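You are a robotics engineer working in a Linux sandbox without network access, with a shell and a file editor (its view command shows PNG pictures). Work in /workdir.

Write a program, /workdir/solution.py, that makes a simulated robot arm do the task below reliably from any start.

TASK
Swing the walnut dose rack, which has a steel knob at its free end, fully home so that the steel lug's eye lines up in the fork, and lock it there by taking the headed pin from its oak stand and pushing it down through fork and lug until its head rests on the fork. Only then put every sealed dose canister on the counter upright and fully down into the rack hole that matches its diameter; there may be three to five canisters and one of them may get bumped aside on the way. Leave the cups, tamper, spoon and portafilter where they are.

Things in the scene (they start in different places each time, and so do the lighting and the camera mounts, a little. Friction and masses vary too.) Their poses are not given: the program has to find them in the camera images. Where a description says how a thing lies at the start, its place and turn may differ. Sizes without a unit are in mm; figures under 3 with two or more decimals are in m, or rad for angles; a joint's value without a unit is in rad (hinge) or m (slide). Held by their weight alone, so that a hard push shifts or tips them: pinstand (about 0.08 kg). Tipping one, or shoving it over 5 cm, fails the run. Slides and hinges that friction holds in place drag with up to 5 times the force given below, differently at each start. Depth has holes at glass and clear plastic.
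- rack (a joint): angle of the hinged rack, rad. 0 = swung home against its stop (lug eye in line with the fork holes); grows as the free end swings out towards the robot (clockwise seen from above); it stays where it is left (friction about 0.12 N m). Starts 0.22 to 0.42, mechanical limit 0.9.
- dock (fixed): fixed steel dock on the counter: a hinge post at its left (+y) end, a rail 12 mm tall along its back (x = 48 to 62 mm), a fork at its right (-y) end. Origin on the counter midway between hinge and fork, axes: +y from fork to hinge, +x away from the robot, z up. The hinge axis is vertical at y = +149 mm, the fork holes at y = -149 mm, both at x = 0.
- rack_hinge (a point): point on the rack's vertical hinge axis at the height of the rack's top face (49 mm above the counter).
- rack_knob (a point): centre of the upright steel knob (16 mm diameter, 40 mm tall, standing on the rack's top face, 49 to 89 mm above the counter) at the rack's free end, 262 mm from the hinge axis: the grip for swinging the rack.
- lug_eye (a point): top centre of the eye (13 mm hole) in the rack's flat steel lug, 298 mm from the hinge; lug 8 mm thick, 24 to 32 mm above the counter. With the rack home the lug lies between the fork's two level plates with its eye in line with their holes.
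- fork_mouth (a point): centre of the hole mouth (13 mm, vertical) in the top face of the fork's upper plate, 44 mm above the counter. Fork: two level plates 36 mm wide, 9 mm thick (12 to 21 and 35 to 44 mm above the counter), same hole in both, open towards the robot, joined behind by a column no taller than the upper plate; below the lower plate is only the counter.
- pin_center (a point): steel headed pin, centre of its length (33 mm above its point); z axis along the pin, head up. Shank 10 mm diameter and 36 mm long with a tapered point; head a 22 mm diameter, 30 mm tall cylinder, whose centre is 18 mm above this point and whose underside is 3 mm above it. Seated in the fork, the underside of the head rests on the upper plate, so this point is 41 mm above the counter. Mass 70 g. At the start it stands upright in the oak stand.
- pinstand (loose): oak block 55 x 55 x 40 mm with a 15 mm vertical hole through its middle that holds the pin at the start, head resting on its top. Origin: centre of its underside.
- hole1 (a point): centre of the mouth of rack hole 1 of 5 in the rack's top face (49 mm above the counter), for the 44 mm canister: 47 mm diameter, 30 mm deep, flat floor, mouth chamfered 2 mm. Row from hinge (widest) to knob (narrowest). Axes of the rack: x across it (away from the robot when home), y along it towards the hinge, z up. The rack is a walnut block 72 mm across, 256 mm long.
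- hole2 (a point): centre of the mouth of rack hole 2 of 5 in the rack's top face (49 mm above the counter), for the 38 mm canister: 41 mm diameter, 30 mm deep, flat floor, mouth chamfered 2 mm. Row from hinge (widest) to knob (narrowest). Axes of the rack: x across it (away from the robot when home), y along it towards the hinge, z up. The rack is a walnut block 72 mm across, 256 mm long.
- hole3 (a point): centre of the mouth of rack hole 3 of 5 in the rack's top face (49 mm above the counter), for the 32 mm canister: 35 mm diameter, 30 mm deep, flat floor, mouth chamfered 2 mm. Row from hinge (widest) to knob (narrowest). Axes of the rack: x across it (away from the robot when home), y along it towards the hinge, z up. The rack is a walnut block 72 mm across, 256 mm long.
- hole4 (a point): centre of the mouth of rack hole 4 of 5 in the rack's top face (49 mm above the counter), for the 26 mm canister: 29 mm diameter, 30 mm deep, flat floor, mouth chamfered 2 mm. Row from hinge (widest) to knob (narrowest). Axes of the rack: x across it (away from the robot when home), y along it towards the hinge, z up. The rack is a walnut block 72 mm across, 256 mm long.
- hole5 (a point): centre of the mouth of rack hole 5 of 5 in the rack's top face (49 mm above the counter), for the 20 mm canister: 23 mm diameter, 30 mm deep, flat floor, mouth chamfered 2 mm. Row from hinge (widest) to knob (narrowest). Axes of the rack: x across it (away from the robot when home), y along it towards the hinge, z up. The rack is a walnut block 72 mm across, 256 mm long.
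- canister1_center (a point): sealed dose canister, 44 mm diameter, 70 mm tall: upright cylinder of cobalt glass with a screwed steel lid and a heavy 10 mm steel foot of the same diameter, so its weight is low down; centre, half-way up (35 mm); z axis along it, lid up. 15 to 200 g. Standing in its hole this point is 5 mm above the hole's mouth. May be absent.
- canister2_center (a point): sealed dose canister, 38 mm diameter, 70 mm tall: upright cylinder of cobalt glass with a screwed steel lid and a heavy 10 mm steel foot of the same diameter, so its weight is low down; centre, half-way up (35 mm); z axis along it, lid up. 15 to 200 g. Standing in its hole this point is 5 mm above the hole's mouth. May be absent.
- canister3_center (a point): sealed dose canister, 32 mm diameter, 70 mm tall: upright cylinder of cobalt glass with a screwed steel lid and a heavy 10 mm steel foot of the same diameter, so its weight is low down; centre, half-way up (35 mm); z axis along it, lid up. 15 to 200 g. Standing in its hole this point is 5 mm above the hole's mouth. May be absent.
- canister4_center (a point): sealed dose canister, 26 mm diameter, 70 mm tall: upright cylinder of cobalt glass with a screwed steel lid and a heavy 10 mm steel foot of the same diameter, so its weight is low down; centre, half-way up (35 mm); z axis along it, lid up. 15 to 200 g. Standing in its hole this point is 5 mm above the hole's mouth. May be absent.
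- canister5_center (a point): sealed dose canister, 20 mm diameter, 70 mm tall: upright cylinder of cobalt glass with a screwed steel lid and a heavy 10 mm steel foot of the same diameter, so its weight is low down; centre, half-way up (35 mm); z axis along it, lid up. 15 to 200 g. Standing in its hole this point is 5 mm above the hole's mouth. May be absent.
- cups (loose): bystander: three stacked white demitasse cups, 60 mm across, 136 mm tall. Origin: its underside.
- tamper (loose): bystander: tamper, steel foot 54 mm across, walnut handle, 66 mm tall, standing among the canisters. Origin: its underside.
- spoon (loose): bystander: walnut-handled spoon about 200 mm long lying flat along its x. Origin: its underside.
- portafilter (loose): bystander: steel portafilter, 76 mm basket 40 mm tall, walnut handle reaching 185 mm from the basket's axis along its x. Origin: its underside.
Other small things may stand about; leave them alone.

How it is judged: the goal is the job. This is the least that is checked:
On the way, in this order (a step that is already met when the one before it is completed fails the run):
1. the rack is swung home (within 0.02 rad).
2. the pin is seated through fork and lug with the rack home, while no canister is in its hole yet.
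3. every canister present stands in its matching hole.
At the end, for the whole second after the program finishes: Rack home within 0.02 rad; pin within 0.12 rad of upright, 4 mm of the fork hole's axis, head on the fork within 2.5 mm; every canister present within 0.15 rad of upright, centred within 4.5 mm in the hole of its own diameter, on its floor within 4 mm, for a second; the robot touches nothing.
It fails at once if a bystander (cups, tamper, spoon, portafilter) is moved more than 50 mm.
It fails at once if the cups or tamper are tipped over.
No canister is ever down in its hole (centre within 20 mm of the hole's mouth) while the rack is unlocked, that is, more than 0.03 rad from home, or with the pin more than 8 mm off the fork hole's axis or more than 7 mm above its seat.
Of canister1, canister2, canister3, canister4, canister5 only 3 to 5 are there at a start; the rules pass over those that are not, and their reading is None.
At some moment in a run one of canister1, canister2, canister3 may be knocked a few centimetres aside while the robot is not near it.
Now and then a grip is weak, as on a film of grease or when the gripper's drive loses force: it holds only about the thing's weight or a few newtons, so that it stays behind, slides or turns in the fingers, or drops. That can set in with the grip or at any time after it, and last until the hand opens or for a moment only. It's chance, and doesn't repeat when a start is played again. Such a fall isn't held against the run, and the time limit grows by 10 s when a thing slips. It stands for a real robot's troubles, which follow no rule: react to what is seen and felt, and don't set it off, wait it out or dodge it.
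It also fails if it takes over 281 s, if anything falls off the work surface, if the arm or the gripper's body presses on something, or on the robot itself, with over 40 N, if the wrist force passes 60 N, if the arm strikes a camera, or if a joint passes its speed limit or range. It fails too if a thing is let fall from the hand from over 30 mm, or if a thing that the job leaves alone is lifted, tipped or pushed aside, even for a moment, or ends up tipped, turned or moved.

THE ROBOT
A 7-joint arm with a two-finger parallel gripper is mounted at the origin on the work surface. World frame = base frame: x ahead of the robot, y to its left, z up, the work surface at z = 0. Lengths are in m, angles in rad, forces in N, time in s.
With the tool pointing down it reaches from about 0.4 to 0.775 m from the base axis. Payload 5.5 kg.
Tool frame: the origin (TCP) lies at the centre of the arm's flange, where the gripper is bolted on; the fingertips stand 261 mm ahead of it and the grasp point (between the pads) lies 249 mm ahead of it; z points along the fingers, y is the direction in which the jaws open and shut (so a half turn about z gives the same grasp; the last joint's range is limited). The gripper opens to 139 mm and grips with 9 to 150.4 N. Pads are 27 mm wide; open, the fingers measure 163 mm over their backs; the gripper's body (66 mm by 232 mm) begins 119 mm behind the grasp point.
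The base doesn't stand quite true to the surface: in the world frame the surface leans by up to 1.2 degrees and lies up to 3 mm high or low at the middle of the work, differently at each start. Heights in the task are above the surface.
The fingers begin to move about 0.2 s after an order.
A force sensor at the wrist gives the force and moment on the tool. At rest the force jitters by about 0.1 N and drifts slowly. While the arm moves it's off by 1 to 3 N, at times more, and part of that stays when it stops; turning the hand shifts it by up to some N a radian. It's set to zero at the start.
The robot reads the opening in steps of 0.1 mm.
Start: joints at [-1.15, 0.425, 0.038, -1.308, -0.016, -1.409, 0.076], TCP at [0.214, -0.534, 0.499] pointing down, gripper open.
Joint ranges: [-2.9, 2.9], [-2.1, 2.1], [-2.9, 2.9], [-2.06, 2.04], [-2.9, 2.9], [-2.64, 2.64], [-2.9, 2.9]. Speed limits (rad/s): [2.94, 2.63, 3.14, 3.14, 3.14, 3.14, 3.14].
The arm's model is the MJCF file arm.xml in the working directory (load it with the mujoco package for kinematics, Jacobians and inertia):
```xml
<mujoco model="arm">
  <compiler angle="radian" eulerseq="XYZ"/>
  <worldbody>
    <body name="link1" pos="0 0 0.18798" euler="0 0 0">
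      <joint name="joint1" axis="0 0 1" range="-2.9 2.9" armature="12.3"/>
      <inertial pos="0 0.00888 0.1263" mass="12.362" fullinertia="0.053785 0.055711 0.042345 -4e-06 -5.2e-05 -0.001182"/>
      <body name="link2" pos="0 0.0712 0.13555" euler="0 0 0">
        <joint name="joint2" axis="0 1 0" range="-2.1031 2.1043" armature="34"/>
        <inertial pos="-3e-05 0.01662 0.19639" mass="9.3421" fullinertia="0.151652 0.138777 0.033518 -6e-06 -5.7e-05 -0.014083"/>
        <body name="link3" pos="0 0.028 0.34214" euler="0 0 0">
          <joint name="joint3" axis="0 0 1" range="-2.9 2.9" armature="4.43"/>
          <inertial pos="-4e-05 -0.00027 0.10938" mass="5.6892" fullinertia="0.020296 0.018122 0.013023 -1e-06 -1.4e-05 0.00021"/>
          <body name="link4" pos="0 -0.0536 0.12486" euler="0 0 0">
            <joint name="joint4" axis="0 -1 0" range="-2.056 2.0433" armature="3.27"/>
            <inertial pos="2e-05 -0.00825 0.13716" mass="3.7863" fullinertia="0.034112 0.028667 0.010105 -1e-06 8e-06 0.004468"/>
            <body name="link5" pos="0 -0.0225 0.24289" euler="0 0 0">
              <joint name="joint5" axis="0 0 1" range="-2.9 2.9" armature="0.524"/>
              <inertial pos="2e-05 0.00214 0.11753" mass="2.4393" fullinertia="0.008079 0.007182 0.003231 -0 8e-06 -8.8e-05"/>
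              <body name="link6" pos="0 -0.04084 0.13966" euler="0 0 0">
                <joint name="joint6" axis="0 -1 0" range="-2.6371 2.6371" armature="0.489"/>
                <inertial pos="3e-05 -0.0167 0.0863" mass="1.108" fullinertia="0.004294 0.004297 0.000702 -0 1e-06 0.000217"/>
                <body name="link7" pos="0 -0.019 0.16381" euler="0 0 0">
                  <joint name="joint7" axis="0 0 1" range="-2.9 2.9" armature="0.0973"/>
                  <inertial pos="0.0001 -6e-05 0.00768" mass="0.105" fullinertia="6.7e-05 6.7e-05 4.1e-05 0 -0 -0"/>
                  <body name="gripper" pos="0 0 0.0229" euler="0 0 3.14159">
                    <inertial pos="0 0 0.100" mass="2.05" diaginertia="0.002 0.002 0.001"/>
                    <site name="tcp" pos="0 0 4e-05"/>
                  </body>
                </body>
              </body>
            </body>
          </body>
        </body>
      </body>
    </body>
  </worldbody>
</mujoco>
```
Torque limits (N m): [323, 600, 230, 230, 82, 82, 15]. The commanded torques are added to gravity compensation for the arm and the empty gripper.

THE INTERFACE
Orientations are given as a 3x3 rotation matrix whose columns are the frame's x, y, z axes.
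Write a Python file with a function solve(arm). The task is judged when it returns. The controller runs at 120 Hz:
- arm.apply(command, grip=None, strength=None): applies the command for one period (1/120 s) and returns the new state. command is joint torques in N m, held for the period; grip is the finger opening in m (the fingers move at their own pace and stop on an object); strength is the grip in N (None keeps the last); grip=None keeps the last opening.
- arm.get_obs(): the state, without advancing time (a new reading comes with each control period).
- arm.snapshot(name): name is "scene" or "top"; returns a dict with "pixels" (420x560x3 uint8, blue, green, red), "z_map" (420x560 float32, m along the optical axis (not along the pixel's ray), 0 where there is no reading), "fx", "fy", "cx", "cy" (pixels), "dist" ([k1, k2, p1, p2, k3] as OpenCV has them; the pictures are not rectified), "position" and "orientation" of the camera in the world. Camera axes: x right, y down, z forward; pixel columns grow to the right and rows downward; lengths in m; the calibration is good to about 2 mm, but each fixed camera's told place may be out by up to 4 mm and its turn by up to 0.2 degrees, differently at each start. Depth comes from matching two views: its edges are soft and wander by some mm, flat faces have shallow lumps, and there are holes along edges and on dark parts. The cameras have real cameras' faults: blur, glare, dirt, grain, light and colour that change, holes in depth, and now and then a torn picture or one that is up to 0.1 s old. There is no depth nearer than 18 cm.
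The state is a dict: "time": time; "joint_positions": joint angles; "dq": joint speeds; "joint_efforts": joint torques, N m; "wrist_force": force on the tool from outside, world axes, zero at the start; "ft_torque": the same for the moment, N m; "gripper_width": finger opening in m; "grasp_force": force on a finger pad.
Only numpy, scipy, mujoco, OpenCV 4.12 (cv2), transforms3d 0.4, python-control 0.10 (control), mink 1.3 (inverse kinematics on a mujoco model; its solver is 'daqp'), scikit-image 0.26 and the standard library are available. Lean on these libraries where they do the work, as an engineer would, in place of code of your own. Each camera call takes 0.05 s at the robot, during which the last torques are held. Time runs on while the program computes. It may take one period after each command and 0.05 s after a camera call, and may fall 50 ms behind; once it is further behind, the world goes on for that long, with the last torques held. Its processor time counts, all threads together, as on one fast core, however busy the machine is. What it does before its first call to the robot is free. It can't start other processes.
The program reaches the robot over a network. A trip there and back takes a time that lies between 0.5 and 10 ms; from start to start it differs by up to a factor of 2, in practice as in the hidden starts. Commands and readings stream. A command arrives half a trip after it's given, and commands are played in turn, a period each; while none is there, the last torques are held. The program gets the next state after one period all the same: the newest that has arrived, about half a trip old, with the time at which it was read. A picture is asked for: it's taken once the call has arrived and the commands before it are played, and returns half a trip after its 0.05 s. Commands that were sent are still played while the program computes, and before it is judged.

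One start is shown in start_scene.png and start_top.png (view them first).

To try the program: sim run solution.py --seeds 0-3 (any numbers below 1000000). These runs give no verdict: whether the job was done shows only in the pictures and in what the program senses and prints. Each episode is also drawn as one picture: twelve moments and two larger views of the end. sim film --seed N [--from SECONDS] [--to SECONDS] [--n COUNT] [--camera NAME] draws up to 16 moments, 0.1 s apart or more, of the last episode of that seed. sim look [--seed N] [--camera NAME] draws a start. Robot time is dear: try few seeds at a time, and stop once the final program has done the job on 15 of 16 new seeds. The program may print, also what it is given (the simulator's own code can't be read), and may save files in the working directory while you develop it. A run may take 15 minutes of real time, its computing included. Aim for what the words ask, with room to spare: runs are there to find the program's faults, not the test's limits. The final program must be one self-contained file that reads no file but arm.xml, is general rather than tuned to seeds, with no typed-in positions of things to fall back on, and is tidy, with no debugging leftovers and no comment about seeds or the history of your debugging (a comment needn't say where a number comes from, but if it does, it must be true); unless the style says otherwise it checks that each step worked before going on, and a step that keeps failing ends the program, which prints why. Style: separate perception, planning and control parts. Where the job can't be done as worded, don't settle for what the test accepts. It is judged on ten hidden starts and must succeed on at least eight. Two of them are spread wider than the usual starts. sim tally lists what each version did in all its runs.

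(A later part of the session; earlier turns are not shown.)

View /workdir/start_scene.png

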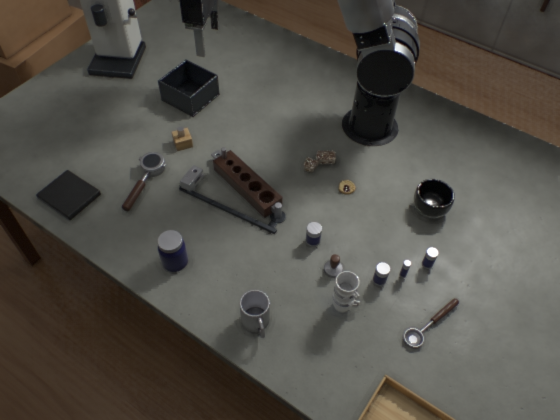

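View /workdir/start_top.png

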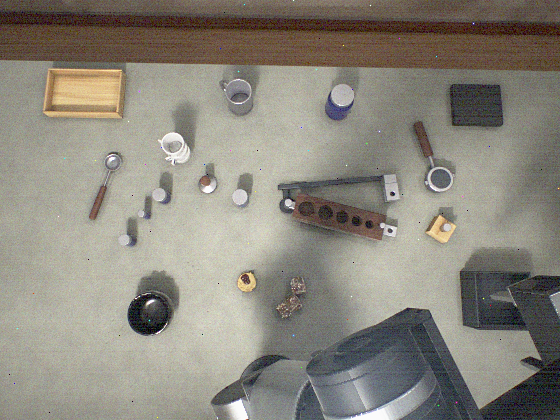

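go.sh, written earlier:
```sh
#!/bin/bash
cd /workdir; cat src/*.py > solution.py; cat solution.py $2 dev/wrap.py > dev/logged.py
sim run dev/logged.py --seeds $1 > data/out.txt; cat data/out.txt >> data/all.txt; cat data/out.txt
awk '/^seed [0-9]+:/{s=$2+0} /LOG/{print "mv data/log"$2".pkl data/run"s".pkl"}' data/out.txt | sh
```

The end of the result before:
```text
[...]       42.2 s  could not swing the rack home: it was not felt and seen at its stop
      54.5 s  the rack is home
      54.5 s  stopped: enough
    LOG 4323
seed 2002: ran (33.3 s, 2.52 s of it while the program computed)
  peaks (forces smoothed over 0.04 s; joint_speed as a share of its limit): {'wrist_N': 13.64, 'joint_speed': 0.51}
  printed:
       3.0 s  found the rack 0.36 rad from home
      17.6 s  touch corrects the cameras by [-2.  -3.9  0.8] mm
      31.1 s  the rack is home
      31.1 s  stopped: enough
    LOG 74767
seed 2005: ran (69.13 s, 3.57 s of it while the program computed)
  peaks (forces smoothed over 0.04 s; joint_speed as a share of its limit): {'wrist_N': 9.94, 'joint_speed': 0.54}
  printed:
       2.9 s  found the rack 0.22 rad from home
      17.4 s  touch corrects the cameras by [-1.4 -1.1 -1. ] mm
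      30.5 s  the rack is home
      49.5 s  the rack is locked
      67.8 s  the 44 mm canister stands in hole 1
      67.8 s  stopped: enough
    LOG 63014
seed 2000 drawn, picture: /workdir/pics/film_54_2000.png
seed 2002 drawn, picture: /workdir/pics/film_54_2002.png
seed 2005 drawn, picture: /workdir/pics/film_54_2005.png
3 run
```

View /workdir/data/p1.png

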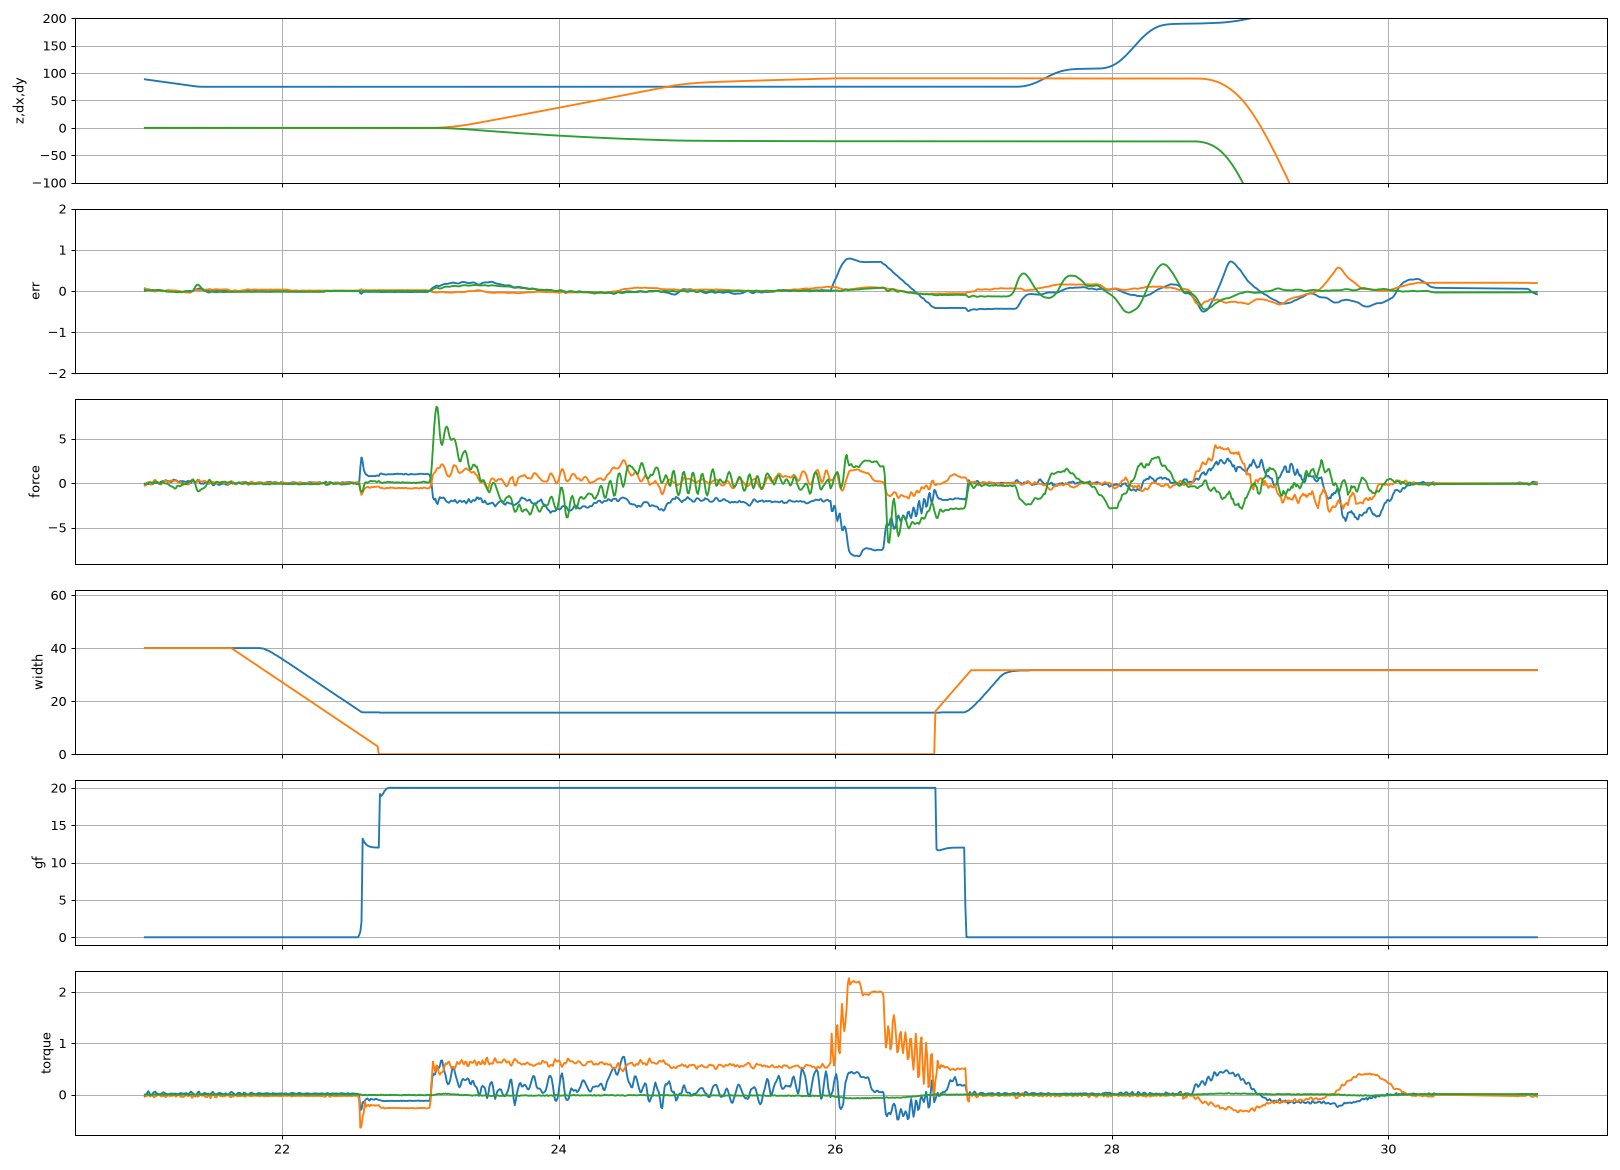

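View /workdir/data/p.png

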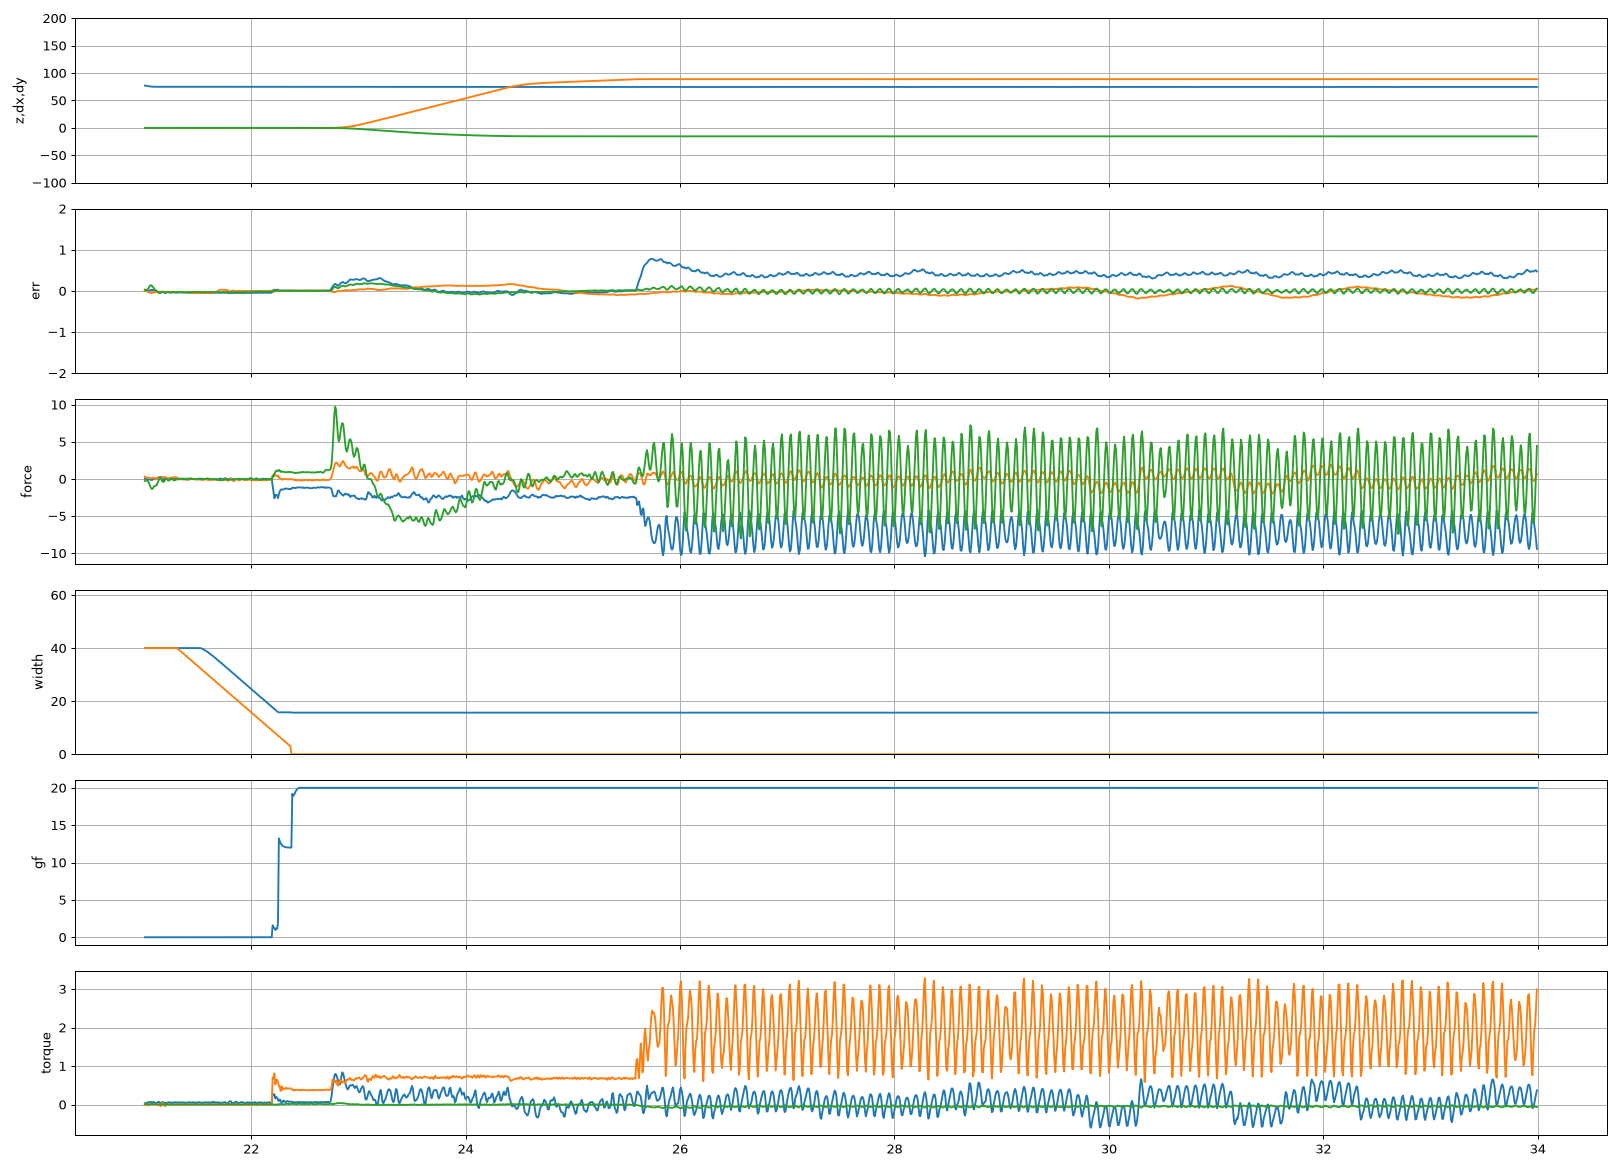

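```bash
cd /workdir; python - <<'E'
p='src/d_ctl.py';s=open(p).read()
a=s.index("        skew, z, pace, borne");b=s.index("    def open(")
s=s[:a]+'''        skew, z, force = self.target[3] - angle, self.target[2], self.force
        pace, borne, deadline = 0.0, 0, self.time + 15

        def advance(speed):
            """Move along the arc, yielding across it. Returns the smoothed push along it."""
            nonlocal angle, radius, z, force
            angle += speed * PERIOD / radius
            radius += 0.0003 * PERIOD * np.clip(force[:2] @ heading(angle), -4, 4)
            z += 0.00005 * PERIOD * np.clip(force[2], -8, 8)
            periods = self.step(hand_pose(pivot + radius * heading(angle), z, angle + skew))
            angle += (periods - 1) * speed * PERIOD / radius
            force = force + 0.15 * (self.force - force)
            return -force[:2] @ heading(angle + np.pi / 2)

        while angle < goal + 0.05 and borne < 30 and self.time < deadline:
            push = advance(pace)
            cruise = np.clip(1.2 * (goal - 0.015 - angle), 0.008, 0.05)
            pace = min(pace + 0.15 * PERIOD, cruise if push < 5.0 else max(0.0015 * (7.5 - push), 0.0))
            borne = borne + 1 if push > 6.0 else max(borne - 1, 0)
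        while borne and advance(-0.002) > 1.5 and self.time < deadline:
            pass
        return borne >= 30

'''+s[b:]
open(p,'w').write(s)
E
sed -i 's/^ATTEMPTS = 4/ATTEMPTS = 6/' src/e_job.py; dev/go.sh 2000,2002 dev/short.py; python dev/pl.py 2000 21 29
```

View /workdir/data/p.png

```text
seed 2000: ran (34.47 s, 3.41 s of it while the program computed)
  peaks (forces smoothed over 0.04 s; joint_speed as a share of its limit): {'wrist_N': 10.41, 'joint_speed': 0.51}
  printed:
       3.9 s  found the rack 0.34 rad from home
      18.4 s  touch corrects the cameras by [ 0.2 -0.9  2. ] mm
      32.2 s  the rack is home
      32.2 s  stopped: enough
    LOG 4323
seed 2002: ran (34.07 s, 2.92 s of it while the program computed)
  peaks (forces smoothed over 0.04 s; joint_speed as a share of its limit): {'wrist_N': 13.47, 'joint_speed': 0.51}
  printed:
       3.7 s  found the rack 0.36 rad from home
      18.3 s  touch corrects the cameras by [-1.9 -4.   0.8] mm
      32.1 s  the rack is home
      32.1 s  stopped: enough
    LOG 74767
seed 2000 drawn, picture: /workdir/pics/film_56_2000.png
seed 2002 drawn, picture: /workdir/pics/film_56_2002.png
2 run
```

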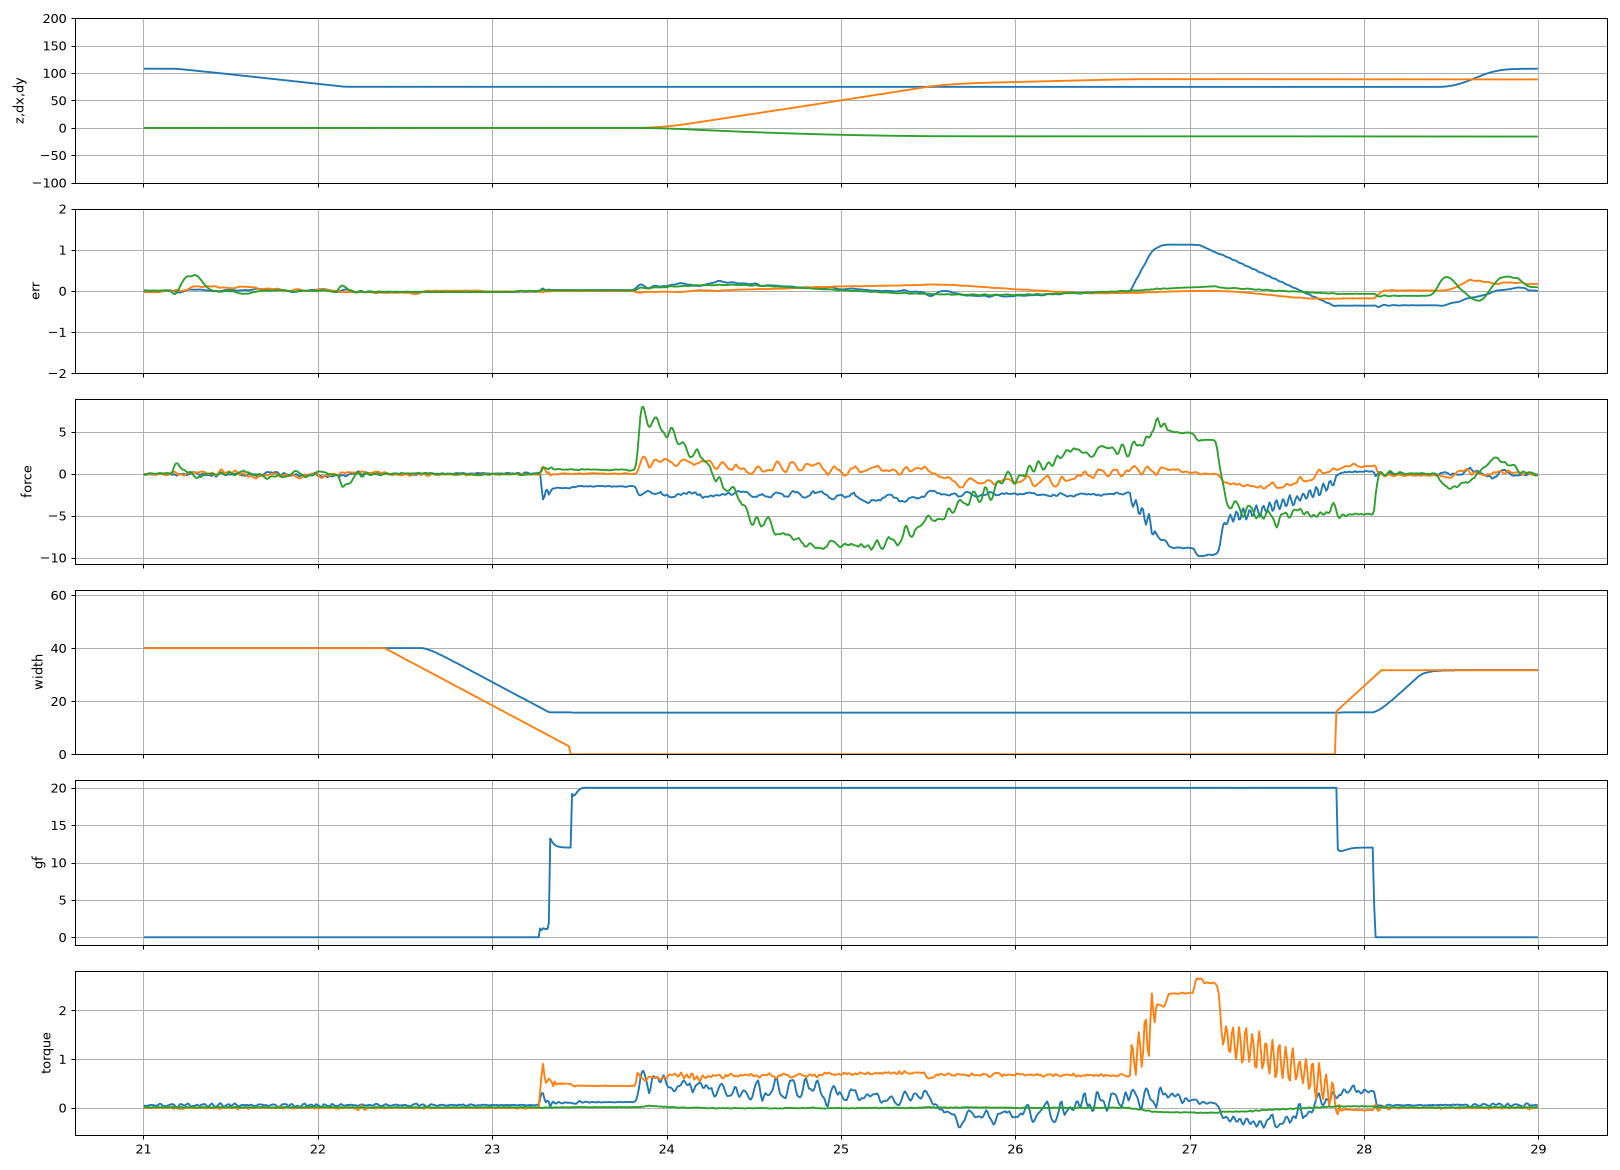

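```bash
cd /workdir; cat src/*.py > solution.py; md5sum solution.py; (sim run solution.py --seeds 5000-5003; sim run solution.py --seeds 5004-5007) | tee data/final2.txt | grep -v -E 'drawn|printed|found the|touch corr'; python dev/ends.py 5004 5005 5006 5007; cp data/g.png data/p1.png;  python dev/ends.py 5000 5001 5002 5003
```

View /workdir/data/g.png

View /workdir/data/p1.png

```text
84a079e45b4651d53bbf24b36a4a98b2  solution.py
seed 5000: ran (164.35 s, 7.01 s of it while the program computed)
  peaks (forces smoothed over 0.04 s; joint_speed as a share of its limit): {'wrist_N': 16.28, 'joint_speed': 0.54}
      31.6 s  the rack is home
      50.9 s  the rack is locked
      69.2 s  the 26 mm canister stands in hole 4
      90.6 s  the 20 mm canister stands in hole 5
     112.8 s  the 44 mm canister stands in hole 1
     134.2 s  the 38 mm canister stands in hole 2
     159.2 s  the 32 mm canister stands in hole 3
     162.4 s  done: the rack is locked and holds 5 canisters
seed 5001: ran (121.18 s, 5.3 s of it while the program computed)
  peaks (forces smoothed over 0.04 s; joint_speed as a share of its limit): {'wrist_N': 12.75, 'joint_speed': 0.54}
      31.6 s  the rack is home
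      43.4 s  the load is unsteady and there is no place to put it down: going on
      55.5 s  the rack is locked
      75.1 s  the 44 mm canister stands in hole 1
      95.7 s  the 38 mm canister stands in hole 2
     115.7 s  the 32 mm canister stands in hole 3
     118.9 s  done: the rack is locked and holds 3 canisters
seed 5002: ran (133.97 s, 5.44 s of it while the program computed)
  peaks (forces smoothed over 0.04 s; joint_speed as a share of its limit): {'wrist_N': 13.97, 'joint_speed': 0.54}
      31.4 s  the rack is home
      47.5 s  could not lock the rack: the grip weakened or the load caught, so it was put down
      71.4 s  the rack is locked
      90.4 s  the 26 mm canister stands in hole 4
     111.2 s  the 20 mm canister stands in hole 5
     128.5 s  the 38 mm canister stands in hole 2
     131.9 s  done: the rack is locked and holds 3 canisters
seed 5003: ran (121.04 s, 4.78 s of it while the program computed)
  peaks (forces smoothed over 0.04 s; joint_speed as a share of its limit): {'wrist_N': 14.53, 'joint_speed': 0.54}
      31.0 s  the rack is home
      51.0 s  the rack is locked
      69.0 s  the 38 mm canister stands in hole 2
      92.5 s  the 32 mm canister stands in hole 3
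     115.9 s  the 26 mm canister stands in hole 4
     118.9 s  done: the rack is locked and holds 3 canisters
4 run
seed 5004: ran (160.73 s, 6.45 s of it while the program computed)
  peaks (forces smoothed over 0.04 s; joint_speed as a share of its limit): {'wrist_N': 12.69, 'joint_speed': 0.54}
      31.2 s  the rack is home
      50.9 s  the rack is locked
      69.5 s  the 26 mm canister stands in hole 4
      91.7 s  the 20 mm canister stands in hole 5
     111.3 s  the 38 mm canister stands in hole 2
     134.1 s  the 44 mm canister stands in hole 1
     155.6 s  the 32 mm canister stands in hole 3
     158.7 s  done: the rack is locked and holds 5 canisters
seed 5005: ran (166.98 s, 7.65 s of it while the program computed)
  peaks (forces smoothed over 0.04 s; joint_speed as a share of its limit): {'wrist_N': 11.78, 'joint_speed': 0.54}
      31.6 s  the rack is home
      52.0 s  the rack is locked
      71.9 s  the 44 mm canister stands in hole 1
      85.9 s  the grip on the canister is weak: gripping again
      96.9 s  the 26 mm canister stands in hole 4
     119.8 s  the 32 mm canister stands in hole 3
     140.7 s  the 20 mm canister stands in hole 5
     161.4 s  the 38 mm canister stands in hole 2
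     164.7 s  done: the rack is locked and holds 5 canisters
seed 5006: ran (160.85 s, 6.11 s of it while the program computed)
  peaks (forces smoothed over 0.04 s; joint_speed as a share of its limit): {'wrist_N': 12.21, 'joint_speed': 0.54}
      31.5 s  the rack is home
      52.1 s  the rack is locked
      68.7 s  the 32 mm canister stands in hole 3
      89.5 s  the 44 mm canister stands in hole 1
     112.2 s  the 20 mm canister stands in hole 5
     133.3 s  the 38 mm canister stands in hole 2
     155.5 s  the 26 mm canister stands in hole 4
     158.9 s  done: the rack is locked and holds 5 canisters
seed 5007: ran (117.84 s, 5.38 s of it while the program computed)
  peaks (forces smoothed over 0.04 s; joint_speed as a share of its limit): {'wrist_N': 12.81, 'joint_speed': 0.54}
      30.6 s  the rack is home
      51.2 s  the rack is locked
      69.8 s  the 20 mm canister stands in hole 5
      92.5 s  the 32 mm canister stands in hole 3
     112.3 s  the 44 mm canister stands in hole 1
     115.6 s  done: the rack is locked and holds 3 canisters
4 run
```

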